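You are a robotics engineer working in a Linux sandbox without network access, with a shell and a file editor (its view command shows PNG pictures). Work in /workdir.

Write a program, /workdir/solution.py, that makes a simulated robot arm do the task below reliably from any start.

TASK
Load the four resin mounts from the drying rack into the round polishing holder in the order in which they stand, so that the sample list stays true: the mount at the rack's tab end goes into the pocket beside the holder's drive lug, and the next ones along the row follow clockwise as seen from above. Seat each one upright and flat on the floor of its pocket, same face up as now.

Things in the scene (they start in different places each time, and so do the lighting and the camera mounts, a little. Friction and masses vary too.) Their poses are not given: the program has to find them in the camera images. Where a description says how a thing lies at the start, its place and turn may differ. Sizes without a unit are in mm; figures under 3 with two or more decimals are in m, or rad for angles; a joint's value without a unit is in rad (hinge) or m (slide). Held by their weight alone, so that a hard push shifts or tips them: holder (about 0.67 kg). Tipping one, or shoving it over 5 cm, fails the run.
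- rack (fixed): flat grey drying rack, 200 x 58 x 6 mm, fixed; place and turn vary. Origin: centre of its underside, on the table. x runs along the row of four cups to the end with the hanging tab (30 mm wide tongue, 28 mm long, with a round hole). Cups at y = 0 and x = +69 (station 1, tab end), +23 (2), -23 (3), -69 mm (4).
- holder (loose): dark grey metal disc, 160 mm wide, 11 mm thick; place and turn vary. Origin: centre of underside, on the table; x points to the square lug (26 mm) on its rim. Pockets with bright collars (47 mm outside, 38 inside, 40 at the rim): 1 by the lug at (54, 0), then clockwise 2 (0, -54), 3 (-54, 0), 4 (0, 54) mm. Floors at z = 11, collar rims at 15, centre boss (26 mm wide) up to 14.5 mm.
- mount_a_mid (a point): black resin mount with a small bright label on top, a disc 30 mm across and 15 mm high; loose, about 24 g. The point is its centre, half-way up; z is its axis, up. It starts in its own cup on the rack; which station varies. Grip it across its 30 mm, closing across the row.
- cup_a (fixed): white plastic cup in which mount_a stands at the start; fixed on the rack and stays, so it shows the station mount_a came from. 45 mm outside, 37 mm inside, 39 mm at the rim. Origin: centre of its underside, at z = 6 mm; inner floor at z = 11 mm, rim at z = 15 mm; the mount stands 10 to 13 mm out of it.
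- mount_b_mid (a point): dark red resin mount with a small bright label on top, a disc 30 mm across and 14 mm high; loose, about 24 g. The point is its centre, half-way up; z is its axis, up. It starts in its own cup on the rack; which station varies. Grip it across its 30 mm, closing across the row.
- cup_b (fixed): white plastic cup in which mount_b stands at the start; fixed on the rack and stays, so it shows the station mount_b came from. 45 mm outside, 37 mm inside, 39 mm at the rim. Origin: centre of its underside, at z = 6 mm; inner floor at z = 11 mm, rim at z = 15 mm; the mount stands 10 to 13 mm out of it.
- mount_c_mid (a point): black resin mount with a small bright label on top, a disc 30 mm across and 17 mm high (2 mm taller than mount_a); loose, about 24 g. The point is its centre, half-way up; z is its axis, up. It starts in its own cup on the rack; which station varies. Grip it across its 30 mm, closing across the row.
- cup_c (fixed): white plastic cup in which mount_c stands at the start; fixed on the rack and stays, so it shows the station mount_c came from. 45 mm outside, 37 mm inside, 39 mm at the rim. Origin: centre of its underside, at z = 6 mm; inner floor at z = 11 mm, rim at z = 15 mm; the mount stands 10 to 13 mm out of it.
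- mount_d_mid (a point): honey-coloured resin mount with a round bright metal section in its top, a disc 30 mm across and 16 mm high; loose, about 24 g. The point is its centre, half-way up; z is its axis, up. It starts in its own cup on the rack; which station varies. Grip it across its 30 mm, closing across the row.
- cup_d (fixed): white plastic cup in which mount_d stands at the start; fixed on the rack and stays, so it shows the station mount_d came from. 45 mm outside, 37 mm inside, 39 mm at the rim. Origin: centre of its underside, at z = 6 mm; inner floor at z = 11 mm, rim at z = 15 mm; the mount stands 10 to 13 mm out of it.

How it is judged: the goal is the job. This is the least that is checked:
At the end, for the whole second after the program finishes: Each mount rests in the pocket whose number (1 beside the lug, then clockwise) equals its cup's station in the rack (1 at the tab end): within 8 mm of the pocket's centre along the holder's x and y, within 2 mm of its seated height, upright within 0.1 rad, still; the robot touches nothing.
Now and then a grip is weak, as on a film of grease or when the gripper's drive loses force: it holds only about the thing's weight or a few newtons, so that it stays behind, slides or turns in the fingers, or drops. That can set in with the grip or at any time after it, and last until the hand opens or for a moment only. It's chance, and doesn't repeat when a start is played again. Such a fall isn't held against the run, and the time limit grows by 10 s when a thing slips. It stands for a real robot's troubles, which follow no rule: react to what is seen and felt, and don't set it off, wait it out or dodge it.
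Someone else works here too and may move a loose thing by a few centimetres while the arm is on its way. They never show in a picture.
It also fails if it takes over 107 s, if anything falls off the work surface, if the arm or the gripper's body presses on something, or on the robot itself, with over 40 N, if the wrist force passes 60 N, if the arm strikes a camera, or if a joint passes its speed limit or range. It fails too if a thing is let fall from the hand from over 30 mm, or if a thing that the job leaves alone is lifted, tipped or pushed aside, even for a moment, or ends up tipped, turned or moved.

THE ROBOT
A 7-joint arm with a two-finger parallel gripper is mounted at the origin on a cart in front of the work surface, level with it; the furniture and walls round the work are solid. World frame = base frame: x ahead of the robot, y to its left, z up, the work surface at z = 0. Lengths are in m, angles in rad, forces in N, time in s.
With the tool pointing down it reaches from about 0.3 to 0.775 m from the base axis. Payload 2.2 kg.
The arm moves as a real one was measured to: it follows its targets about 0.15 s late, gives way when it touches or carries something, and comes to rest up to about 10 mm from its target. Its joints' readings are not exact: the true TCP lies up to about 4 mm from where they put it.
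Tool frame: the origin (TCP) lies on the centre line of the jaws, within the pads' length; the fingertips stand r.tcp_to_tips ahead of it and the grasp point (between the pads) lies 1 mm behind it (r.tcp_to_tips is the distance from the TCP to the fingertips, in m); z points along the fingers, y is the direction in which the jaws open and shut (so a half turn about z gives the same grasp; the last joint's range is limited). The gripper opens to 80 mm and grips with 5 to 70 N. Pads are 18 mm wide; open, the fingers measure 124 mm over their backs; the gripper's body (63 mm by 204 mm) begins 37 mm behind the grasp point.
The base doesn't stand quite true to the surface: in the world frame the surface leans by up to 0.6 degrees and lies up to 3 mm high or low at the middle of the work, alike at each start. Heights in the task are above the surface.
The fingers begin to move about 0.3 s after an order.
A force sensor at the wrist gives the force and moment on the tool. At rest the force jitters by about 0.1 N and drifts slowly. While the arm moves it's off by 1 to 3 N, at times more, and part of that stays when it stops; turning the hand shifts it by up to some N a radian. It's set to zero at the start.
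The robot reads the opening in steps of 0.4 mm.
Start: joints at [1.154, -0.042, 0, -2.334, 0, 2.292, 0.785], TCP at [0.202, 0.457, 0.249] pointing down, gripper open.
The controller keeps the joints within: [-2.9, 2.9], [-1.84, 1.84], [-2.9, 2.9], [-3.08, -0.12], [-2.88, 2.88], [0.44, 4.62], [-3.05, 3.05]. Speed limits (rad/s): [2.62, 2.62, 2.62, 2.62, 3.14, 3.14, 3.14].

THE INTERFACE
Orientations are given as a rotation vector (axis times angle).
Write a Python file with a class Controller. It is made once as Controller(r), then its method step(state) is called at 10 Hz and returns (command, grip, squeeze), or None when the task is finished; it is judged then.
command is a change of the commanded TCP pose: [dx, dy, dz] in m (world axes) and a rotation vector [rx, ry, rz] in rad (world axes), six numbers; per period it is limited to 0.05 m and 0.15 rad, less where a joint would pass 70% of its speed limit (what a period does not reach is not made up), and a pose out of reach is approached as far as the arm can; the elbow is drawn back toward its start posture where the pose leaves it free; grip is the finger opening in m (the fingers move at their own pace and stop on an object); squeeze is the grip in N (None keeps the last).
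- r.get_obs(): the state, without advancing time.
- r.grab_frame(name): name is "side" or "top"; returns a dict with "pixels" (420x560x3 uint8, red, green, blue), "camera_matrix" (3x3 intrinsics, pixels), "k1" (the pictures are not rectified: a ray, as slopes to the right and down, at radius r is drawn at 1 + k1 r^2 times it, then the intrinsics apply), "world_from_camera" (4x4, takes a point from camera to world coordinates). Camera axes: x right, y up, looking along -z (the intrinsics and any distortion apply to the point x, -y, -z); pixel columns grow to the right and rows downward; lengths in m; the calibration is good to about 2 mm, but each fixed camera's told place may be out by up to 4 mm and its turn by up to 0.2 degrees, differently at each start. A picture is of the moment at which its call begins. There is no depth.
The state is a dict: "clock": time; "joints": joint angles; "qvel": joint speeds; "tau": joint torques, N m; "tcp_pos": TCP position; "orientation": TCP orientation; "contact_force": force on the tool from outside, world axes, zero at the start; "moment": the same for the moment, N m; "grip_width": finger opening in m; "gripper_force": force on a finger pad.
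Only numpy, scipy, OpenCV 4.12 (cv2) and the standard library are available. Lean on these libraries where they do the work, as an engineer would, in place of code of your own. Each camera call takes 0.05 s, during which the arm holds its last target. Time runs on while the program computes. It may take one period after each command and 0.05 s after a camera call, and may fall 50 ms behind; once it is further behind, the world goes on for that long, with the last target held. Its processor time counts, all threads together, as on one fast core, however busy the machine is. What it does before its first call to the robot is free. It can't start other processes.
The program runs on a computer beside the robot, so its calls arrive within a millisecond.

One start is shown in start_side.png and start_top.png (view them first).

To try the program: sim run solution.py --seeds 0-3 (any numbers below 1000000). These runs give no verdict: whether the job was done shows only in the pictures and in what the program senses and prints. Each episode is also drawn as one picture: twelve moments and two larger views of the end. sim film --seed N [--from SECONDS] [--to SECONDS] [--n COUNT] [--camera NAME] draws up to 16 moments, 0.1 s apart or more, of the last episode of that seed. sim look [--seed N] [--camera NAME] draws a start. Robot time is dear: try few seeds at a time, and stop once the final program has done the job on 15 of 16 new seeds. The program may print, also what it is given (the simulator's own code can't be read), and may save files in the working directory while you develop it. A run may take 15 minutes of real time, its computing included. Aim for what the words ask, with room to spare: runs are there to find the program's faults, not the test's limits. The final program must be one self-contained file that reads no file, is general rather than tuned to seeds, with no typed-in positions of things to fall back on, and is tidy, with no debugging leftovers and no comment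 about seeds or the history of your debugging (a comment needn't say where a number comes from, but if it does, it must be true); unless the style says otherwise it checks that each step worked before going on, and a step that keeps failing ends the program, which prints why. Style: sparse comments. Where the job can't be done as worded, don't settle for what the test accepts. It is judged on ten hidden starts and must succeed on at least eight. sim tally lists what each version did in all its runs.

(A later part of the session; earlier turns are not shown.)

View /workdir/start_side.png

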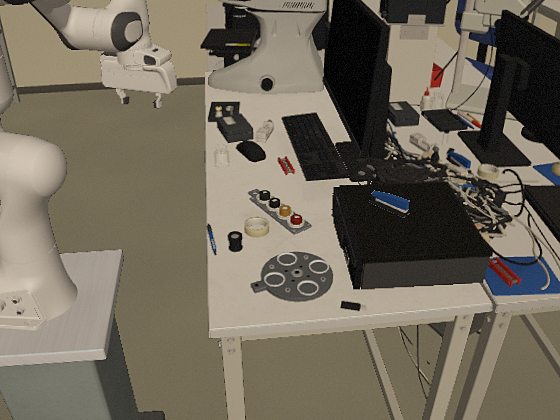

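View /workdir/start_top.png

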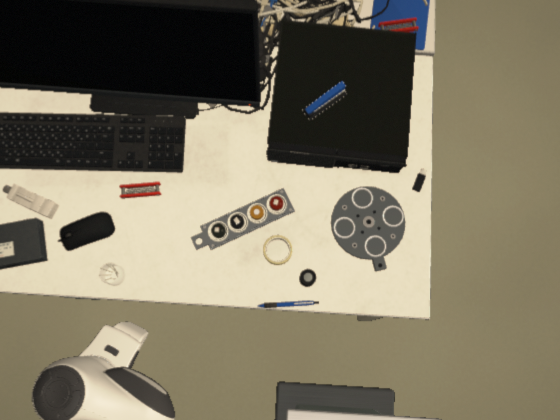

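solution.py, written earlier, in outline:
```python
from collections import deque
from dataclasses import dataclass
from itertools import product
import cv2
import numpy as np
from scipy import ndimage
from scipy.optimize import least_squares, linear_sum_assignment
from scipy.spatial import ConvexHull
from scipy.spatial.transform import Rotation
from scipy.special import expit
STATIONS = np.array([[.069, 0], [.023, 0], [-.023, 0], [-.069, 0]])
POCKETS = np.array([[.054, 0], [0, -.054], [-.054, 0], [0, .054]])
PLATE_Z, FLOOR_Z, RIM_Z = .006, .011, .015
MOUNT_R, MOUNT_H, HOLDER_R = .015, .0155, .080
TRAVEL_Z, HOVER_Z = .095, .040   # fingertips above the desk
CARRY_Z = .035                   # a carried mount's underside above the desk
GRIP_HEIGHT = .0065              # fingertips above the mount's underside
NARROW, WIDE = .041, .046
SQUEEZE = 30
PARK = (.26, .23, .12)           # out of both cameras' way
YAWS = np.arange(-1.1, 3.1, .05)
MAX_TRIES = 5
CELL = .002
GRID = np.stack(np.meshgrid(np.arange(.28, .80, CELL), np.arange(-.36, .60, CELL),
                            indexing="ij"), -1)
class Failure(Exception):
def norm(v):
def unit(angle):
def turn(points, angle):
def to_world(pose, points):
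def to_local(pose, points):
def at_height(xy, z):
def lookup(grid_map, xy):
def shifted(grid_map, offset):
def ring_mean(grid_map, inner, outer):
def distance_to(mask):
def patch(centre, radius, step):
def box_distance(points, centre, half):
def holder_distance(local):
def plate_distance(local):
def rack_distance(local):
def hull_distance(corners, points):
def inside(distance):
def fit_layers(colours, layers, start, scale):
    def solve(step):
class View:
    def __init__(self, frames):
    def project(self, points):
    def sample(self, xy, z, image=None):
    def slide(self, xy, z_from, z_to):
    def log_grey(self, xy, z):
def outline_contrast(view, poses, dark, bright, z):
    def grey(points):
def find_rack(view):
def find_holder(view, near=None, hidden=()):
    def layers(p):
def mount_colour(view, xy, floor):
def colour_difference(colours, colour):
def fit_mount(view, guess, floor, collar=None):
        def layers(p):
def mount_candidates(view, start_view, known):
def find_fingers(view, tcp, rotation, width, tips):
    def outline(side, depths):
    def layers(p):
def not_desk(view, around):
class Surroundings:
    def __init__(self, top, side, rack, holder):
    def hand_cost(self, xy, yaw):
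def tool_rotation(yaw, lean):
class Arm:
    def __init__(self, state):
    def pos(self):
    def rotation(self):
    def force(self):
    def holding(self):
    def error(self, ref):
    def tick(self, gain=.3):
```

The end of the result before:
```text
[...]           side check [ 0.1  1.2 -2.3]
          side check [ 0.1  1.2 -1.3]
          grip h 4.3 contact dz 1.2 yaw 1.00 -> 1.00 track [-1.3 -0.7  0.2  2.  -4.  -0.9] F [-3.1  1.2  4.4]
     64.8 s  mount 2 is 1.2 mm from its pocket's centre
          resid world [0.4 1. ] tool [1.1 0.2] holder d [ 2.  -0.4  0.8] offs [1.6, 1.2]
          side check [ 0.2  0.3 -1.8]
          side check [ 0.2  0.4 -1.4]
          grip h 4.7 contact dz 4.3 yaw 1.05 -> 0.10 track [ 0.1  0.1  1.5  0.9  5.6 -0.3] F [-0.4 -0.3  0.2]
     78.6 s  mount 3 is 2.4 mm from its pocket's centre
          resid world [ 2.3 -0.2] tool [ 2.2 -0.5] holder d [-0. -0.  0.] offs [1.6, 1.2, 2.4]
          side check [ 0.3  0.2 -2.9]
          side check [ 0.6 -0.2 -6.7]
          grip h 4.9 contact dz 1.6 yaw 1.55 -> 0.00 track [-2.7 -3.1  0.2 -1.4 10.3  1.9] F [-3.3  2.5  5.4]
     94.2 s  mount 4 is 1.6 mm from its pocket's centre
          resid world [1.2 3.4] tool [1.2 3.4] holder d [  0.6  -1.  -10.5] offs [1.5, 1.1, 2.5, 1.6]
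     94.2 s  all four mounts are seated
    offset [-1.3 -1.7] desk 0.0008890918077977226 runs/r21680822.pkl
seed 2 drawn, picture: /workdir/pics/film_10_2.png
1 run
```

```bash
cd /workdir; cat > pl.py <<'E'
import pickle,sys,numpy as np
np.set_printoptions(precision=1,suppress=True,linewidth=200)
L,V=pickle.load(open(sys.argv[1],'rb'))
for l in L:
    if float(sys.argv[2])<=l['clock']<=float(sys.argv[3]): print('%.2f'%l['clock'],l['tcp_pos']*1e3,(l['ref'][:3]-l['tcp_pos'])*1e3,l['bias'][:3]*1e3,l['contact_force'],'%.1f %.0f'%(l['grip_width']*1e3,l['gripper_force']))
E
python3 pl.py runs/r21680822.pkl 6.5 21.5;echo;  python3 pl.py runs/r21680822.pkl 88 92.5
```

View /workdir/pics/film_10_2.png

```text
6.58 [418.  306.5  42. ] [  3.9   1.8 -11.2] [ 7.7 -6.5 -6.9] [ 0.3 -0.5 -0.8] 40.8 0
6.67 [416.5 305.4  39.1] [ 5.4  2.9 -9.5] [ 9.3 -5.7 -8.7] [-0.4 -0.3 -0.5] 40.8 0
6.78 [416.3 304.8  35.7] [ 5.6  3.5 -7.4] [ 11.   -4.6 -10.4] [ 0.3  0.4 -0.3] 40.8 0
6.88 [416.7 304.6  32.3] [ 5.3  3.7 -5.3] [ 12.6  -3.5 -11.4] [ 0.2 -0.6  1.1] 40.8 0
6.97 [417.6 305.2  29.3] [ 4.4  3.2 -3.6] [ 13.9  -2.5 -11.9] [-0.5 -0.7 -0.2] 40.8 0
7.08 [419.1 306.3  26.9] [ 2.8  2.1 -2.5] [ 14.8  -1.9 -12.1] [ 0.2  0.1 -0.1] 40.8 0
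7.17 [420.7 307.4  24.8] [ 1.3  0.9 -1.8] [ 15.2  -1.6 -12.1] [ 0.5  0.1 -0. ] 40.8 0
7.28 [421.5 308.   23.9] [0.4 0.3 5. ] [ 15.4  -1.4 -12.1] [-4.8 -3.6  8.6] 40.8 4
7.38 [421.5 308.   23.8] [0.4 0.3 5.1] [ 15.6  -1.3 -10.7] [-6.8 -4.4 12.1] 40.8 6
7.47 [421.6 308.   24. ] [0.3 0.3 4.9] [15.7 -1.1 -8.2] [-5.9 -3.7  6.7] 40.8 3
7.58 [421.6 308.1  24. ] [0.2 0.2 4.9] [15.9 -1.  -5.8] [-4.4 -3.   4.7] 40.8 2
7.67 [424.  309.7  25.5] [-2.1 -1.4  3.4] [14.8 -1.7 -4.1] [ 0.4 -0.6  0.3] 40.8 0
7.78 [426.9 311.4  27.3] [-5.1 -3.1  1.6] [12.3 -3.3 -3.3] [-0.   0.4 -0.1] 40.8 0
7.88 [427.8 311.7  27.7] [-6.  -3.4  1.2] [ 9.3 -5.  -2.7] [-0.3 -0.5  0.1] 40.8 0
7.97 [427.7 311.7  27.6] [-5.8 -3.5  1.3] [ 6.4 -6.7 -2. ] [-0.2 -0.3  0.2] 40.8 0
8.07 [426.9 311.6  27.2] [-5.1 -3.4  1.7] [ 3.8 -8.4 -1.1] [-0.2  0.2  0.7] 40.8 0
8.18 [424.9 310.7  26.6] [-3.1 -2.4  2.3] [ 2.3 -9.6  0. ] [-0.  -0.5  0. ] 40.8 0
8.28 [422.6 309.3  26.7] [-0.8 -1.1  2.2] [  1.9 -10.2   1.1] [-0.4 -0.4 -0.2] 40.8 0
8.38 [420.6 308.   27.7] [1.2 0.3 1.2] [  2.5 -10.    1.7] [-0.5 -0.1 -0.3] 40.8 0
8.47 [419.6 307.1  29.5] [ 2.3  1.2 -1.9] [ 3.2 -9.7  1.5] [ 0.6 -0.8  0.2] 40.8 0
8.57 [419.5 306.7  31.2] [ 2.3  1.6 -4.8] [ 3.9 -9.2  0.6] [ 0.1 -0.4 -0.5] 40.8 0
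8.68 [419.7 306.5  31.6] [ 2.2  1.7 -5.2] [ 4.6 -8.7 -0.8] [ 0.3  0.1 -0. ] 40.8 0
8.78 [419.4 306.3  31.4] [ 2.4  1.9 -5. ] [ 5.3 -8.1 -2.3] [ 0.  -0.4  0. ] 40.8 0
8.88 [419.2 306.3  31.3] [ 2.6  1.9 -4.9] [ 6.1 -7.5 -3.7] [ 0.2 -0.4 -0.2] 40.8 0
8.97 [419.1 306.5  31.2] [ 2.7  1.8 -4.8] [ 6.9 -7.  -5.2] [ 0.2 -0.4  0.1] 40.8 0
9.07 [419.  306.5  31.2] [ 2.8  1.7 -4.8] [ 7.7 -6.5 -6.6] [-0.2 -0.2  0.2] 40.8 0
9.18 [418.8 306.4  30.8] [ 3.   1.9 -4.4] [ 8.6 -5.9 -7.9] [ 0.2 -0.1 -0.2] 40.8 0
9.28 [418.4 306.   29.7] [ 3.4  2.3 -3.4] [ 9.7 -5.2 -8.9] [ 0.4 -0.4 -0.4] 40.8 0
9.38 [418.  305.6  28.5] [ 3.9  2.7 -2.1] [10.8 -4.4 -9.6] [-0.1 -0.3  0.1] 40.8 0
9.47 [418.3 305.8  27.6] [ 3.5  2.5 -1.2] [ 11.9  -3.7 -10. ] [ 0.2 -0.2 -0. ] 40.8 0
9.57 [419.3 306.4  27. ] [ 2.6  1.9 -0.6] [ 12.1  -3.5 -10. ] [ 0.1 -0.7 -0.2] 40.8 0
9.68 [420.3 307.1  26.6] [ 1.5  1.1 -0.2] [ 12.3  -3.4 -10. ] [0.  0.1 0.2] 40.8 0
9.78 [421.1 307.6  26.2] [0.8 0.6 0.2] [ 12.4  -3.3 -10. ] [ 0.1 -0.3 -0. ] 40.8 0
9.88 [421.3 307.8  25.9] [0.5 0.5 0.5] [ 12.4  -3.3 -10. ] [-0.1 -0.3 -0.2] 40.8 0
9.97 [421.4 307.9  25.9] [0.4 0.4 0.5] [12.5 -3.2 -9.9] [ 0.2 -0.4  0.1] 34.8 0
10.07 [421.4 307.9  25.9] [0.4 0.4 0.5] [12.5 -3.2 -9.9] [-0.2 -0.4  0. ] 28.7 30
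10.18 [421.5 307.9  25.9] [0.4 0.4 2.4] [12.6 -3.1 -9.8] [-0.2  0.1  0.3] 28.7 30
10.28 [421.5 307.9  25.9] [0.4 0.3 6.3] [12.6 -3.1 -9.6] [-0.1 -0.2 -0.2] 28.7 30
10.38 [421.8 308.1  26.1] [ 0.1  0.2 12.1] [12.6 -3.1 -8.9] [-0.5 -0.2 -0.2] 28.7 30
10.47 [422.8 308.8  26.8] [-0.9 -0.6 17.3] [12.5 -3.1 -8. ] [-0.4 -0.4 -0.7] 28.7 30
10.57 [424.7 310.1  28.4] [-2.8 -1.9 19.5] [12.1 -3.4 -7.1] [ 0.1  0.1 -1. ] 28.7 30
10.68 [426.8 311.7  32.6] [-4.9 -3.4 17.3] [11.3 -3.9 -6.2] [ 0.6  0.4 -1.2] 28.7 30
10.78 [429.3 313.7  38.6] [-5.8 -8.9 11.3] [10.4 -4.7 -5.3] [ 0.6  0.3 -0. ] 28.7 30
10.88 [429.8 314.1  43.3] [ -2.9 -16.4   6.6] [ 9.5 -5.6 -4.4] [-0.5  0.2  0.6] 28.7 30
10.97 [429.3 311.7  45.6] [  2.6 -24.7   4.3] [ 8.9 -6.5 -3.8] [0.  0.8 0.6] 28.7 30
11.07 [430.2 305.6  46. ] [  8.4 -32.8   4. ] [ 8.9 -7.4 -3.2] [-0.3  0.4  0.8] 28.7 30
11.18 [433.6 295.6  45.8] [ 11.6 -37.    4.1] [ 9.1 -8.3 -2.6] [-1.   1.  -0.3] 28.7 30
11.28 [439.7 281.8  46. ] [ 12.2 -37.3   3.9] [ 9.5 -9.2 -2. ] [-0.6  1.3  0.4] 28.7 30
11.38 [447.4 265.5  46.6] [ 11.2 -35.2   3.3] [  9.7 -10.1  -1.5] [-0.1 -1.8 -0.6] 28.7 30
11.47 [455.1 249.2  47.6] [ 10.2 -33.    2.4] [  9.8 -11.   -1.1] [-0.4 -0.   0.4] 28.7 30
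11.57 [462.  233.7  48.4] [  9.9 -31.8   1.5] [  9.9 -11.9  -0.9] [ 0.9 -0.7 -0.4] 28.7 30
11.68 [468.5 218.9  49. ] [ 10.1 -31.2   0.9] [  9.9 -12.8  -0.8] [-1.  -0.3 -1.1] 28.7 30
11.78 [474.9 204.   49.4] [ 10.4 -30.4   0.5] [ 10.  -13.7  -0.7] [0.1 0.1 0.3] 28.7 30
11.88 [481.2 188.6  49.6] [ 10.8 -29.2   0.3] [ 10.2 -14.6  -0.6] [ 0.8 -0.6  0.1] 28.7 30
11.97 [487.1 172.9  49.7] [ 11.  -27.9   0.2] [ 10.5 -15.5  -0.6] [0.7 0.5 0.6] 28.7 30
12.07 [492.6 157.2  49.9] [ 10.7 -26.8  -0. ] [ 10.9 -16.4  -0.6] [ 0.3  0.7 -0.4] 28.7 30
12.18 [498.2 141.8  50.6] [  9.2 -26.3  -0.7] [ 11.3 -17.1  -0.7] [ 0.5  0.4 -1.1] 28.7 30
12.28 [503.9 126.3  51.6] [  6.8 -26.2  -1.6] [ 11.6 -17.7  -1. ] [ 0.7 -1.5  0.2] 28.7 30
12.38 [508.7 110.6  52.4] [  4.6 -25.9  -2.5] [ 11.6 -18.3  -1.3] [ 0.   0.3 -0.5] 28.7 30
12.47 [512.4  94.7  52.8] [  3.5 -25.4  -2.9] [ 11.6 -18.7  -1.8] [ 0.1 -1.3  0.2] 28.7 30
12.57 [515.1  78.6  52.8] [  3.5 -24.8  -2.9] [ 11.5 -19.1  -2.2] [ 1.1 -0.1 -1. ] 28.7 30
12.68 [517.3  62.6  52.9] [  3.9 -24.2  -3. ] [ 11.6 -19.3  -2.6] [-0.2 -0.2  0.3] 28.7 30
12.78 [519.3  46.7  53.2] [  4.5 -23.8  -3.3] [ 11.7 -19.5  -3.1] [ 1.1  0.9 -0.1] 28.7 30
12.88 [521.4  31.   53.8] [  5.1 -23.5  -3.9] [ 11.9 -19.7  -3.7] [-0.4  1.7  0.8] 28.7 30
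12.97 [523.3  15.3  54.7] [  5.8 -23.3  -4.8] [ 12.1 -19.8  -4.4] [ 0.3 -0.6 -0.3] 28.7 30
13.07 [525.4  -0.2  55.5] [  6.3 -23.2  -5.6] [ 12.5 -20.   -5.3] [ 0.3 -0.2  0.3] 28.7 30
13.18 [527.8 -15.7  55.6] [  6.  -19.3  -5.7] [ 12.9 -20.1  -6.1] [ 0.1 -0.4 -0.3] 28.7 30
13.28 [530.4 -31.2  55. ] [  4.7 -11.6  -5.1] [ 13.3 -19.9  -6.9] [0.4 1.4 0.2] 28.7 30
13.38 [532.9 -45.2  53.9] [ 2.8 -1.3 -4. ] [ 13.6 -19.   -7.5] [ 0.9 -0.7 -1.1] 28.7 30
13.47 [535.  -55.5  52.6] [ 0.7  9.  -2.7] [ 13.7 -17.2  -8.3] [ 0.8 -1.  -0.3] 28.7 30
13.57 [536.5 -60.7  51.4] [-0.8 14.1 -1.5] [ 13.4 -15.4  -8.7] [-0.1 -1.1 -0.7] 28.7 30
13.68 [537.4 -60.4  50.4] [-1.7 13.8 -0.4] [ 12.9 -13.6  -8.9] [ 0.4 -0.8 -0.2] 28.7 30
13.78 [537.5 -57.1  49.4] [-1.8 10.5  0.5] [ 12.4 -11.8  -8.7] [ 0.3  0.2 -0. ] 28.7 30
13.88 [537.6 -54.4  49.1] [-1.9  7.8  0.8] [ 11.8 -10.   -8.5] [-0.1 -0.  -0.6] 28.7 30
13.97 [537.8 -53.   49.1] [-2.   6.4  0.9] [11.2 -8.2 -8.2] [ 0.  -0.1 -0.1] 28.7 30
14.07 [537.9 -51.8  49.1] [-2.2  5.2  0.9] [10.6 -6.6 -8. ] [ 0.3 -0.3  0.1] 28.7 30
14.18 [538.  -50.4  49. ] [-2.3  3.8  0.9] [ 9.9 -5.5 -7.7] [ 0.1 -0.1  0.1] 28.7 30
14.28 [538.1 -48.8  48.9] [-2.3  2.2  1. ] [ 9.2 -4.8 -7.4] [-0.1 -0.1 -0.4] 28.7 30
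14.38 [537.8 -47.5  48.7] [-2.   0.9  1.2] [ 8.6 -4.5 -7. ] [ 0.4 -0.5 -0.3] 28.7 30
14.47 [537.2 -46.6  48.3] [-1.5  0.1  1.6] [ 8.1 -4.5 -6.5] [-0.1 -0.3 -0.1] 28.7 30
14.57 [536.6 -46.2  47.9] [-0.9 -0.3  2. ] [ 7.9 -4.6 -5.9] [-0.3 -0.1 -0.1] 28.7 30
14.68 [536.2 -46.1  47.7] [-0.5 -0.4  2.2] [ 7.7 -4.7 -5.3] [ 0.1  0.2 -0.3] 28.7 30
14.78 [536.1 -46.1  47.6] [-0.4 -0.5  2.3] [ 7.6 -4.8 -4.9] [-0.2 -0.2  0.1] 28.7 30
14.93 [536.1 -46.1  47.6] [-0.3 -0.5  2.4] [ 7.6 -4.9 -4.6] [-0.2 -0.2 -0.4] 28.7 30
15.03 [536.1 -46.1  47.6] [-0.4 -0.5  2.3] [ 7.5 -5.  -4.2] [-0.2 -0.1 -0.3] 28.7 30
15.12 [536.1 -46.   47.6] [-0.4 -0.6  2.4] [ 7.5 -5.  -3.8] [-0.  -0.  -0.1] 28.7 30
15.22 [536.1 -45.9  47.6] [ 1.7 -1.7  2.4] [ 7.4 -5.1 -3.5] [ 0.1 -0.2 -0.3] 28.7 30
15.32 [536.1 -45.8  47.6] [ 5.9 -3.7  2.4] [ 7.5 -5.3 -3.1] [0.  0.1 0. ] 28.7 30
15.43 [536.1 -46.1  47.7] [10.1 -5.4  2.3] [ 8.1 -5.7 -2.8] [ 0.1  0.1 -0.2] 28.7 30
15.53 [537.2 -47.3  48.5] [13.2 -6.1  1.4] [ 9.  -6.2 -2.6] [-0.7 -0.7 -0.6] 28.7 30
15.62 [540.8 -49.4  50.8] [11.7 -5.  -0.9] [ 9.9 -6.7 -2.7] [-0.1 -0.5  0.3] 28.7 30
15.72 [545.5 -51.8  53.8] [ 7.  -2.5 -3.9] [11.7 -7.3 -3.9] [0.6 0.1 0.4] 28.7 30
15.82 [549.2 -53.6  56.2] [ 3.3 -0.7 -6.3] [12.7 -7.5 -5.7] [ 0.1 -0.   0.7] 28.7 30
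15.93 [551.2 -54.3  56.6] [ 1.3 -0.  -6.7] [13.1 -7.5 -7.5] [ 0.4 -0.   0.7] 28.7 30
16.02 [552.2 -54.1  54.9] [ 0.3 -0.2 -5. ] [13.2 -7.6 -9. ] [ 0.2 -0.5  0.4] 28.7 30
16.12 [552.9 -53.7  52.4] [-0.3 -0.6 -2.5] [13.1 -7.8 -9.7] [-0.2 -0.1 -0.4] 28.7 30
16.23 [553.4 -53.6  50.1] [-0.9 -0.7 -0.1] [12.9 -8.  -9.8] [-0.1 -0.4  0. ] 28.7 30
16.32 [553.7 -53.8  48.5] [-1.2 -0.6  1.4] [12.5 -8.2 -9.4] [ 0.5 -0.   0.1] 28.7 30
16.43 [553.9 -54.1  48. ] [-1.4 -0.2  1.9] [12.1 -8.3 -8.8] [ 0.3 -0.  -0.2] 28.7 30
16.52 [554.  -54.4  48.1] [-1.4  0.1  1.8] [11.6 -8.2 -8.2] [ 0.1 -0.4 -0.2] 28.7 30
16.62 [554.  -54.6  48.1] [-1.4  0.3  1.8] [11.2 -8.1 -7.7] [-0.2  0.2 -0.2] 28.7 30
16.73 [553.9 -54.7  48.1] [-1.4  0.4  1.8] [10.8 -8.  -7.1] [-0.2 -0.2 -0.2] 28.7 30
16.82 [553.9 -54.7  48.1] [-1.4  0.3  1.8] [10.4 -7.9 -6.6] [-0.4 -0.1 -0.2] 28.7 30
16.93 [553.9 -54.6  48.1] [-1.4  0.3  1.8] [ 9.9 -7.8 -6. ] [-0.3 -0.1 -0.2] 28.7 30
17.02 [553.9 -54.5  48.1] [-1.4  0.2  1.8] [ 9.5 -7.8 -5.5] [-0.1 -0.2 -0.2] 28.7 30
17.12 [553.9 -54.5  48.1] [-1.4  0.2  1.8] [ 9.1 -7.7 -4.9] [-0.  -0.2 -0.5] 28.7 30
17.23 [553.9 -54.5  48.1] [-1.4  0.2 -3.2] [ 8.7 -7.7 -4.4] [ 0.   0.1 -0.1] 28.7 30
17.38 [553.9 -54.5  48.1] [-1.4  0.2 -8. ] [ 8.2 -7.6 -4.7] [-0.2 -0.1 -0.1] 28.7 30
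17.48 [553.7 -54.5  47.9] [ -1.1   0.2 -11.1] [ 7.9 -7.6 -6.4] [ 0.3 -0.5 -0.4] 28.7 30
17.57 [551.9 -54.3  46.3] [  0.6  -0.  -11.9] [ 8.1 -7.6 -8.2] [0.6 0.2 0.1] 28.7 30
17.68 [549.5 -54.1  42.3] [ 3.  -0.2 -9.6] [  9.   -7.6 -10. ] [-0.3 -0.3 -0.1] 28.7 30
17.77 [546.9 -53.9  37.4] [ 5.6 -0.4 -5.9] [ 10.6  -7.8 -11.1] [-0.5 -0.6 -1.2] 28.7 30
17.88 [545.9 -53.8  33.4] [ 6.6 -0.5 -3.2] [ 12.4  -7.9 -11.5] [-0.2  0.1 -0.3] 28.7 30
17.98 [546.6 -53.9  30.7] [ 6.  -0.4  1.6] [ 13.3  -8.  -11.5] [-2.2 -0.1  5. ] 28.7 30
18.12 [549.  -54.2  29.4] [ 3.5 -0.2  6.1] [ 13.9  -8.  -11.2] [-0.   0.1 -0.1] 28.7 30
18.23 [550.  -54.2  28.9] [ 2.5 -0.1 11.4] [ 14.2  -8.  -10.4] [ 0.3 -0.3 -0.5] 28.7 30
18.32 [551.9 -54.4  30. ] [ 0.6  0.  15.1] [14.3 -8.  -9.5] [ 0.4 -0.   0.2] 28.7 30
18.43 [554.6 -54.6  31.7] [-2.1  0.3 16.6] [14.  -8.  -8.6] [-0.2  0.1  0.3] 28.7 30
18.52 [557.2 -54.9  34.3] [-4.7  0.5 15.6] [13.3 -7.9 -7.7] [ 0.3  0.9 -1.8] 28.7 30
18.62 [559.4 -55.1  38.5] [-7.3 -2.1 11.4] [12.4 -7.8 -6.8] [ 0.1 -0.3 -0.1] 28.7 30
18.73 [561.4 -55.3  42.5] [-9.7 -4.7  7.4] [11.5 -7.9 -5.9] [0.9 0.4 0.3] 28.7 30
18.82 [561.5 -56.4  44.5] [-10.2  -6.5   5.5] [10.6 -8.2 -5.1] [ 0.5  0.7 -0.2] 28.7 30
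18.93 [560.1 -59.1  44.7] [-9.2 -6.6  5.2] [ 9.7 -8.6 -4.3] [-0.2  0.1 -0.8] 28.7 30
19.02 [558.6 -62.8  44.8] [-7.8 -2.9  5.2] [ 7.9 -9.1 -2.8] [-0.4 -0.1 -1. ] 28.7 30
19.12 [557.4 -66.4  45.3] [-6.6  0.7  4.6] [ 6.1 -8.9 -1.4] [ 0.5 -0.7  0.1] 28.7 30
19.23 [556.1 -68.7  46.3] [-5.2  3.   3.6] [ 4.6 -8.  -0.3] [ 0.  -0.7  0.2] 28.7 30
19.32 [554.6 -68.8  47.8] [-3.8  3.1  2.1] [ 3.4 -7.1  0.3] [-0.3 -0.3 -0. ] 28.7 30
19.43 [553.1 -67.4  49.3] [-2.2  1.7  0.6] [ 2.8 -6.6  0.5] [-0.1 -0.2 -1. ] 28.7 30
19.52 [551.7 -66.1  50.5] [-0.8  0.3 -0.6] [ 2.5 -6.5  0.3] [ 0.1 -0.2 -0.1] 28.7 30
19.62 [550.5 -65.3  51.1] [ 0.4 -0.4 -1.2] [ 2.7 -6.6 -0. ] [-0.2 -0.4 -0.6] 28.7 30
19.73 [549.7 -65.1  51.1] [ 1.2 -0.6 -1.2] [ 3.  -6.8 -0.4] [-0.2 -0.6 -0. ] 28.7 30
19.82 [549.3 -65.1  50.9] [ 1.6 -0.7 -1. ] [ 3.5 -7.  -0.7] [-0.1 -0.2 -0.1] 28.7 30
19.93 [549.2 -65.1  50.9] [ 1.7 -0.7 -0.9] [ 4.  -7.2 -0.9] [-0.1 -0.  -0.3] 28.7 30
20.02 [549.2 -65.1  50.9] [ 1.7 -0.7 -0.9] [ 4.5 -7.4 -1.2] [ 0.  -0.1  0.1] 28.7 30
20.12 [549.2 -65.1  50.8] [ 1.7 -0.7 -0.9] [ 5.1 -7.6 -1.5] [ 0.1 -0.2 -0.4] 28.7 30
20.23 [549.2 -65.1  50.9] [ 1.7 -0.6 -0.9] [ 5.6 -7.8 -1.8] [ 0.2  0.2 -0.4] 28.7 30
20.32 [549.2 -65.2  50.8] [ 1.7 -0.5 -0.9] [ 6.1 -7.9 -2.1] [ 0.1 -0.2 -0.1] 28.7 30
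20.43 [549.1 -65.3  50.8] [ 1.8 -0.4 -0.9] [ 6.6 -8.1 -2.3] [-0.1 -0.   0.1] 28.7 30
20.52 [549.1 -65.5  50.8] [ 1.8 -0.2 -5.9] [ 7.1 -8.1 -2.6] [-0.2 -0.  -0.5] 28.7 30
20.68 [549.1 -65.5  50.8] [  1.8  -0.2 -10.7] [ 7.7 -8.2 -3.7] [-0.1 -0.1 -0.4] 28.7 30
20.77 [548.9 -65.5  50.7] [  1.9  -0.2 -14. ] [ 8.3 -8.2 -5.5] [ 0.1  0.2 -0.1] 28.7 30
20.88 [547.8 -65.4  48.7] [  3.1  -0.3 -14.3] [ 9.2 -8.3 -7.3] [ 0.1 -0.5  0.5] 28.7 30
20.98 [545.4 -65.2  44. ] [  5.5  -0.5 -11.2] [10.9 -8.5 -9.1] [ 0.5 -0.4  0.4] 28.7 30
21.07 [544.  -65.1  38.7] [ 6.9 -0.6 -7.2] [ 12.7  -8.7 -10.7] [0.2 0.5 0.2] 28.7 30
21.18 [544.6 -65.3  34.5] [ 6.3 -0.4 -4.4] [ 14.5  -8.8 -11.4] [-0.7  0.  -0.1] 28.7 30
21.27 [546.4 -65.6  31.5] [ 4.5 -0.1 -2.7] [ 15.8  -8.8 -11.7] [-1.   1.3  1.6] 28.7 30
21.38 [549.1 -66.   31.4] [ 1.8  0.2 -3.8] [ 16.3  -8.8 -12.2] [-0.4  0.3  2.1] 28.7 30
21.48 [550.7 -66.2  31.1] [0.2 0.4 0. ] [ 16.4  -8.7 -12.2] [-1.3  0.2  5.2] 28.7 30

88.08 [612.7 -20.7  55.7] [17.6  1.  -6.9] [ 15.6 -13.7  -7. ] [-0.6 -0.9  0.1] 28.4 30
88.18 [622.8 -25.5  53.7] [ 7.5  5.8 -4.9] [ 17.4 -11.9  -8.5] [ 0.3 -1.2 -0.3] 28.4 30
88.28 [629.5 -28.   51.7] [ 0.8  8.3 -2.9] [ 17.7 -10.1  -9.4] [ 0.3 -1.7 -0.5] 28.4 30
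88.38 [633.2 -27.3  49.7] [-2.8  7.6 -1. ] [16.8 -8.3 -9.6] [ 0.1 -1.8  0. ] 28.4 30
88.48 [634.8 -23.9  47.9] [-4.5  4.2  0.9] [15.5 -7.1 -9.4] [-0.4 -0.  -1.2] 28.4 30
88.58 [635.1 -20.8  46.7] [-4.8  1.1  2. ] [14.  -6.7 -8.8] [-0.4 -0.3 -0.4] 28.4 30
88.68 [634.7 -19.2  46.2] [-4.3 -0.5  2.5] [12.7 -6.9 -8. ] [-0.4  0.1  0.1] 28.4 30
88.78 [634.3 -18.9  45.8] [-4.  -0.8  2.9] [11.5 -7.1 -7.1] [-0.3  0.3  0.3] 28.4 30
88.88 [634.1 -19.3  45.5] [-3.8 -0.4  3.3] [10.4 -7.3 -6.2] [-0.4 -0.6 -0.2] 28.4 30
88.98 [633.8 -19.8  45.1] [-3.5  0.1  3.6] [ 9.4 -7.2 -5.1] [-0.8 -0.4  0.2] 28.4 30
89.08 [633.6 -20.1  44.8] [-3.3  0.4  3.9] [ 8.4 -7.1 -3.9] [-0.8  0.3  0.5] 28.4 30
89.18 [633.4 -20.3  44.5] [-3.1  0.6  4.2] [ 7.4 -7.  -2.6] [-0.8 -0.2  0.1] 28.4 30
89.28 [633.5 -20.2  44.8] [-3.2  0.5  4. ] [ 6.5 -6.8 -1.4] [-0.6 -0.2 -0.3] 28.4 30
89.38 [633.4 -20.1  45.8] [-3.   0.4  3. ] [ 5.6 -6.7 -0.5] [-0.4  0.1 -0.5] 28.4 30
89.48 [632.5 -20.   47.2] [-2.2  0.3  1.6] [ 4.9 -6.6 -0.1] [-0.   0.3 -0.5] 28.4 30
89.58 [631.2 -19.9  48.5] [-0.9  0.2  0.2] [ 4.6 -6.5 -0. ] [-0.9 -0.3  0.4] 28.4 30
89.68 [629.8 -19.7  49.6] [ 0.5 -0.  -5.9] [ 4.8 -6.5 -0.3] [-0.2 -0.3  0.3] 28.4 30
89.83 [628.1 -19.5  50.3] [  2.2  -0.2 -11.3] [ 5.5 -6.6 -1.5] [-0.4 -0.3  0.2] 28.4 30
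89.93 [626.6 -19.4  49.1] [  3.7  -0.3 -13.5] [ 6.6 -6.7 -3.3] [-0.1 -0.6  0.3] 28.4 30
90.03 [624.4 -19.1  46.7] [  5.9  -0.6 -13.5] [ 8.3 -6.8 -5.1] [-0.3  0.1  0.9] 28.4 30
90.13 [623.2 -19.   43.6] [  7.1  -0.7 -12. ] [10.1 -7.  -6.9] [-0.  -0.5 -0.4] 28.4 30
90.23 [623.4 -19.1  39.4] [ 6.9 -0.6 -9.1] [11.9 -7.2 -8.7] [-0.7 -0.3 -0.5] 28.4 30
90.33 [623.7 -19.3  35. ] [ 6.6 -0.4 -6. ] [ 13.7  -7.4 -10. ] [-1.1 -0.1 -0.5] 28.4 30
90.43 [624.2 -19.4  31.5] [ 6.1 -0.3 -3.8] [ 15.5  -7.4 -10.6] [-0.4 -0.2 -0.1] 28.4 30
90.53 [625.7 -19.5  29.2] [ 4.7 -0.2 -2.8] [ 16.9  -7.5 -10.8] [-0.3 -0.1 -0.2] 28.4 30
90.63 [627.5 -19.6  27.5] [ 2.8 -0.1 -2.4] [ 17.8  -7.6 -11. ] [-0.5 -0.3 -0.3] 28.4 30
90.73 [629.6 -19.7  26.4] [ 0.8  0.  -2.6] [ 18.   -7.5 -11.2] [ 0.1 -0.2  1. ] 28.4 30
90.83 [631.4 -19.8  26.4] [-1.1  0.1  0. ] [ 17.9  -7.5 -11.2] [-1.3 -0.   3.8] 28.4 30
90.98 [632.7 -19.9  26.3] [-2.3  0.2  0. ] [ 17.7  -7.5 -11.2] [-1.7 -0.2  3.6] 28.4 30
91.08 [632.8 -20.   26.4] [-2.5  0.3 -0. ] [ 17.4  -7.5 -11.2] [-1.  -0.   2.2] 28.4 30
91.18 [632.8 -19.9  26.4] [-2.5  0.2 -0. ] [ 17.2  -7.5 -11.2] [-1.4 -0.1  2.4] 28.4 30
91.28 [632.9 -19.2  26.2] [-2.6 -0.5  0.1] [ 16.9  -7.5 -11.2] [-3.   1.7  3.5] 34.8 2
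91.38 [633.1 -17.   26.2] [-2.7 -2.7  0.1] [ 16.6  -7.8 -11.2] [-3.1  1.8  4.9] 40.1 2
91.48 [633.1 -16.6  26.2] [-2.7 -3.1  0.1] [ 16.3  -8.1 -11.2] [-3.   2.2  5.2] 40.8 3
91.58 [633.1 -16.6  26.2] [-2.7 -3.1  3.9] [ 15.9  -8.6 -11.1] [-3.3  2.5  5.4] 40.8 3
91.68 [633.1 -16.6  26.2] [-2.8 -3.1 11.3] [ 15.5  -9.  -10.8] [-3.9  2.7  6.1] 40.8 3
91.78 [633.4 -17.3  26.4] [-3.1 -2.4 22.2] [15.1 -9.4 -9.9] [-0.9  0.9 -0.2] 40.8 0
91.88 [635.  -20.1  27.7] [-4.6  0.4 35.8] [14.4 -9.3 -9. ] [-0.5 -0.4 -0.7] 40.8 0
91.98 [638.4 -22.7  32.9] [-8.1  3.  45.4] [13.5 -8.9 -8.1] [-1.2 -0.6 -0.4] 40.8 0
92.08 [641.3 -23.1  44.8] [-11.6   3.8  48. ] [12.6 -8.3 -7.2] [-1.3 -0.5  0.1] 40.8 0
92.18 [643.5 -22.2  62.4] [-20.1   7.2  41.3] [11.7 -7.9 -6.3] [-0.5  0.6 -0.8] 40.8 0
92.28 [643.9 -21.   81.1] [-32.7  14.2  29.8] [10.8 -7.3 -5.4] [ 0.2 -0.3  1.2] 40.8 0
92.38 [640.  -18.4  95.9] [-46.7  23.6  18.6] [ 9.9 -6.4 -4.5] [ 0.8 -1.2  1.7] 40.8 0
92.48 [630.6 -12.  104.6] [-60.2  32.7  10.3] [ 9.  -5.5 -3.6] [ 0.7 -1.5 -0.9] 40.8 0
```

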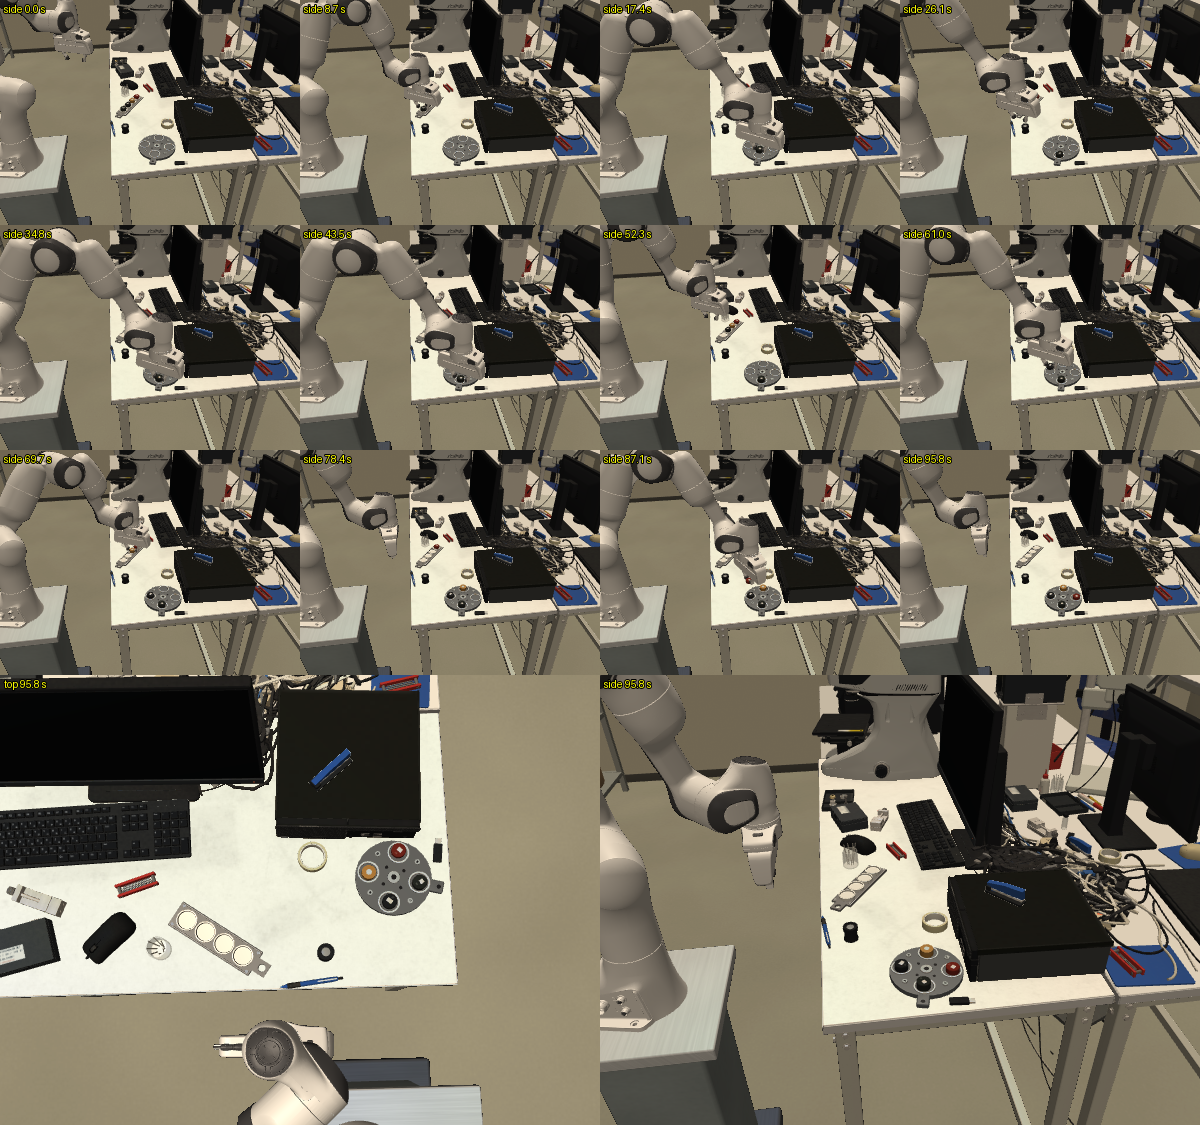

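```bash
cd /workdir; cat > fr.py <<'E'
import pickle,sys,numpy as np
from solution import *
np.set_printoptions(precision=2,suppress=True,linewidth=200)
DH=[(0,.333,0),(0,0,-np.pi/2),(0,.316,np.pi/2),(.0825,0,np.pi/2),(-.0825,.384,-np.pi/2),(0,0,np.pi/2),(.088,0,np.pi/2)]
def fk(q):
    T=np.eye(4);o=[];z=[]
    for (a,d,al),t in zip(DH,q):
        ca,sa,c,s=np.cos(al),np.sin(al),np.cos(t),np.sin(t)
        T=T@np.array([[c,-s,0,a],[s*ca,c*ca,-sa,-d*sa],[s*sa,c*sa,ca,d*ca],[0,0,0,1]]);o.append(T[:3,3]);z.append(T[:3,2])
    p=T[:3,3]+T[:3,2]*.2104;o=np.array(o);z=np.array(z)
    return p,np.r_[np.cross(z,p-o).T,z.T]
L,V=pickle.load(open('runs/r21680822.pkl','rb'))
q=np.array([l['joints'] for l in L]);t=np.array([l['clock'] for l in L]);qv=np.array([l['qvel'] for l in L])
print(fk(q[200])[0]-L[200]['tcp_pos'])
J=np.array([fk(x)[1] for x in q])
E=[];free=[]
for k in range(len(L)):
    l=L[k-1];R=Rotation.from_rotvec(l['bias'][3:])*tool_rotation(*l['ref'][3:])
    E.append(np.r_[l['ref'][:3]+l['bias'][:3]-L[k]['tcp_pos'],(R*Rotation.from_rotvec(L[k]['orientation']).inv()).as_rotvec()])
E=np.array(E);F=np.array([l['contact_force'] for l in L])
v=np.einsum('kij,kj->ki',J,qv);acc=np.gradient(v,axis=0)*10
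ok=(t>6)&(norm(F)<2)&(norm(v[:,:3])<.08)&(norm(acc[:,:3])<.4)
def dahl(w):
    s=np.zeros(7);S=[s]
    for d in np.diff(q,axis=0):
        s=np.sign(d)+(s-np.sign(d))*np.exp(-abs(d)/w);S.append(s)
    return np.array(S)
W=np.array([1,1,1,.2,.2,.2])*1e3
if __name__=='__main__':
  print(ok.sum(),(E[ok]*W).std(0))
  for w in(.0002,.0005,.001,.002,.004,.008):
    S=dahl(w)
    A=np.concatenate([J*S[:,None],J*qv[:,None],J*np.gradient(qv,axis=0)[:,None]*10,np.tile(np.eye(6),(len(L),1,1))],2)[ok]*W[:,None]
    x=np.linalg.lstsq(A.reshape(-1,A.shape[2]),(E[ok]*W).ravel(),rcond=None)[0]
    print(w,(A@x-E[ok]*W).std(0),x[:7]*1e3,x[7:14],x[14:21],x[21:]*1e3)
  for kx,kr in((0,0),(200,10),(400,15),(750,15),(1500,30)):
   for w in (.0005,.001,.002):
    S=dahl(w);Kq=np.diag([40,30,50,25,35,25,10.])
    C=np.array([j@np.linalg.inv(j.T@np.diag([kx]*3+[kr]*3)@j+Kq) for j in J])
    A=np.concatenate([C*S[:,None],C*qv[:,None],v[:,:,None],acc[:,:,None],np.tile(np.eye(6),(len(L),1,1))],2)[ok]*W[:,None]
    x=np.linalg.lstsq(A.reshape(-1,A.shape[2]),(E[ok]*W).ravel(),rcond=None)[0]
    print(kx,w,(A@x-E[ok]*W).std(0),x[:7],x[7:16])
E
python3 fr.py; cat > sv.py <<'E'
from solution import *
import pickle,sys
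L,V=pickle.load(open(sys.argv[1],'rb'))
ims=[]
for cam,st,f in V:
    if cam=='side' and st['tcp_pos'][2]<.08:
        v=View([f]);a=Arm(st);u=v.project(np.r_[a.pos[:2],.02]).round().astype(int)
        im=cv2.resize(f['pixels'],None,fx=2,fy=2,interpolation=cv2.INTER_CUBIC)
        for c in a.solids(): cv2.polylines(im,[cv2.convexHull((v.project(c)*2).astype('i4'))],True,(255,0,0))
        ims.append(cv2.getRectSubPix(im,(300,260),(int(u[0]*2),int(u[1]*2))))
while len(ims)%5: ims.append(ims[0]*0)
cv2.imwrite('m.png',np.vstack([np.hstack(ims[i:i+5]) for i in range(0,len(ims),5)])[...,::-1])
E
python3 sv.py runs/r21680822.pkl
```

View /workdir/m.png

```text
[ 0. -0.  0.]
445 [4.75 2.81 6.08 2.3  3.41 2.09]
0.0002 [3.37 1.86 3.33 1.46 2.18 1.06] [ 2.49  1.86  0.35  0.35  7.67  8.6  11.39] [0.11 0.21 0.15 0.25 0.23 0.29 0.25] [0.01 0.01 0.   0.02 0.02 0.03 0.03] [ 10.01  -6.17  -5.5   -8.75 -17.31  -7.9 ]
0.0005 [3.41 1.87 3.36 1.53 2.24 1.12] [ 2.09  1.14 -0.17 -0.26  6.13  6.82  9.55] [0.11 0.22 0.15 0.26 0.25 0.31 0.29] [0.01 0.01 0.   0.02 0.02 0.03 0.03] [ 10.06  -6.08  -5.5   -8.76 -17.47  -7.98]
0.001 [3.42 1.86 3.36 1.56 2.28 1.15] [ 1.71  0.78 -0.59 -0.57  5.38  6.    8.61] [0.11 0.23 0.16 0.27 0.26 0.32 0.31] [0.01 0.01 0.   0.02 0.02 0.03 0.03] [ 10.08  -6.02  -5.51  -8.71 -17.51  -7.95]
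0.002 [3.43 1.85 3.37 1.57 2.31 1.18] [ 1.33  0.47 -1.01 -0.76  4.99  5.58  8.01] [0.12 0.23 0.16 0.27 0.26 0.32 0.33] [ 0.01  0.01 -0.    0.02  0.02  0.03  0.03] [ 10.08  -5.97  -5.53  -8.65 -17.5   -7.87]
0.004 [3.42 1.84 3.39 1.58 2.32 1.22] [ 0.92  0.33 -1.42 -0.74  4.96  5.39  7.67] [0.11 0.23 0.16 0.27 0.27 0.33 0.35] [ 0.01  0.01 -0.    0.02  0.03  0.03  0.03] [ 10.07  -5.94  -5.55  -8.61 -17.45  -7.76]
0.008 [3.41 1.82 3.41 1.59 2.32 1.28] [ 0.96  0.49 -1.36 -0.46  5.09  5.43  7.11] [0.11 0.23 0.15 0.26 0.27 0.33 0.39] [ 0.01  0.01 -0.    0.02  0.03  0.03  0.03] [ 10.03  -5.98  -5.56  -8.75 -17.29  -7.64]
0 0.0005 [3.54 1.99 3.36 1.55 2.23 1.13] [ 0.09  0.03  0.01 -0.02  0.2   0.17  0.09] [-3.2   0.65 -1.81  1.68  2.3   2.68  0.96  0.19  0.01]
0 0.001 [3.56 1.99 3.36 1.59 2.27 1.17] [ 0.08  0.02 -0.01 -0.03  0.18  0.15  0.08] [-3.29  0.65 -1.93  1.69  2.42  2.81  1.16  0.19  0.01]
0 0.002 [3.56 1.98 3.37 1.6  2.3  1.2 ] [ 0.08  0.02 -0.02 -0.03  0.16  0.13  0.08] [-3.34  0.66 -2.01  1.68  2.48  2.89  1.32  0.2   0.01]
200 0.0005 [2.08 1.52 2.73 1.32 1.94 1.09] [ 0.37  0.18 -0.09  0.25  0.38  0.61  0.17] [12.66 16.66 22.84  9.95 16.34  7.45  5.97  0.01  0.02]
200 0.001 [2.13 1.52 2.77 1.36 1.99 1.12] [ 0.31  0.12 -0.16  0.24  0.32  0.55  0.15] [13.73 17.61 24.11 10.28 17.24  8.23  6.55  0.01  0.02]
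200 0.002 [2.17 1.51 2.8  1.38 2.02 1.16] [ 0.28  0.08 -0.21  0.24  0.29  0.52  0.14] [14.44 18.39 25.03 10.7  17.78  8.76  7.01  0.    0.02]
400 0.0005 [2.11 1.53 2.65 1.33 1.93 1.08] [ 0.59  0.25 -0.2   0.38  0.45  0.68  0.21] [11.22 21.51 25.79  8.79 17.08  7.03  6.74  0.04  0.02]
400 0.001 [2.15 1.53 2.69 1.36 1.99 1.12] [ 0.53  0.17 -0.29  0.38  0.38  0.62  0.19] [12.57 22.97 27.52  8.96 18.22  7.86  7.44  0.04  0.02]
400 0.002 [2.19 1.53 2.71 1.38 2.02 1.15] [ 0.48  0.09 -0.36  0.38  0.33  0.59  0.17] [13.51 24.14 28.87  9.41 18.94  8.44  7.99  0.03  0.02]
750 0.0005 [2.11 1.54 2.56 1.36 1.99 1.08] [ 0.85  0.4  -0.46  0.55  0.45  0.72  0.23] [ 6.53 30.59 27.68  6.54 16.25  6.94  6.05  0.06  0.02]
750 0.001 [2.15 1.54 2.6  1.4  2.05 1.11] [ 0.79  0.27 -0.56  0.57  0.38  0.66  0.2 ] [ 7.69 32.79 29.57  6.44 17.38  7.77  6.77  0.06  0.02]
750 0.002 [2.19 1.54 2.63 1.42 2.08 1.15] [ 0.75  0.15 -0.64  0.58  0.33  0.62  0.19] [ 8.51 34.54 31.04  6.89 18.09  8.34  7.34  0.05  0.02]
1500 0.0005 [2.23 1.58 2.54 1.41 2.08 1.1 ] [ 1.44  0.76 -0.95  0.78  0.57  0.86  0.32] [ 3.13 49.78 33.39  0.07 16.95  8.57  8.65  0.07  0.02]
1500 0.001 [2.27 1.58 2.58 1.44 2.13 1.14] [ 1.4   0.54 -1.1   0.82  0.47  0.78  0.29] [ 3.99 53.3  36.05 -0.42 18.56  9.49  9.62  0.07  0.02]
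1500 0.002 [2.31 1.57 2.61 1.46 2.17 1.18] [ 1.36  0.36 -1.22  0.83  0.4   0.74  0.26] [ 4.77 56.09 37.83  0.05 19.59 10.1  10.44  0.07  0.02]
```

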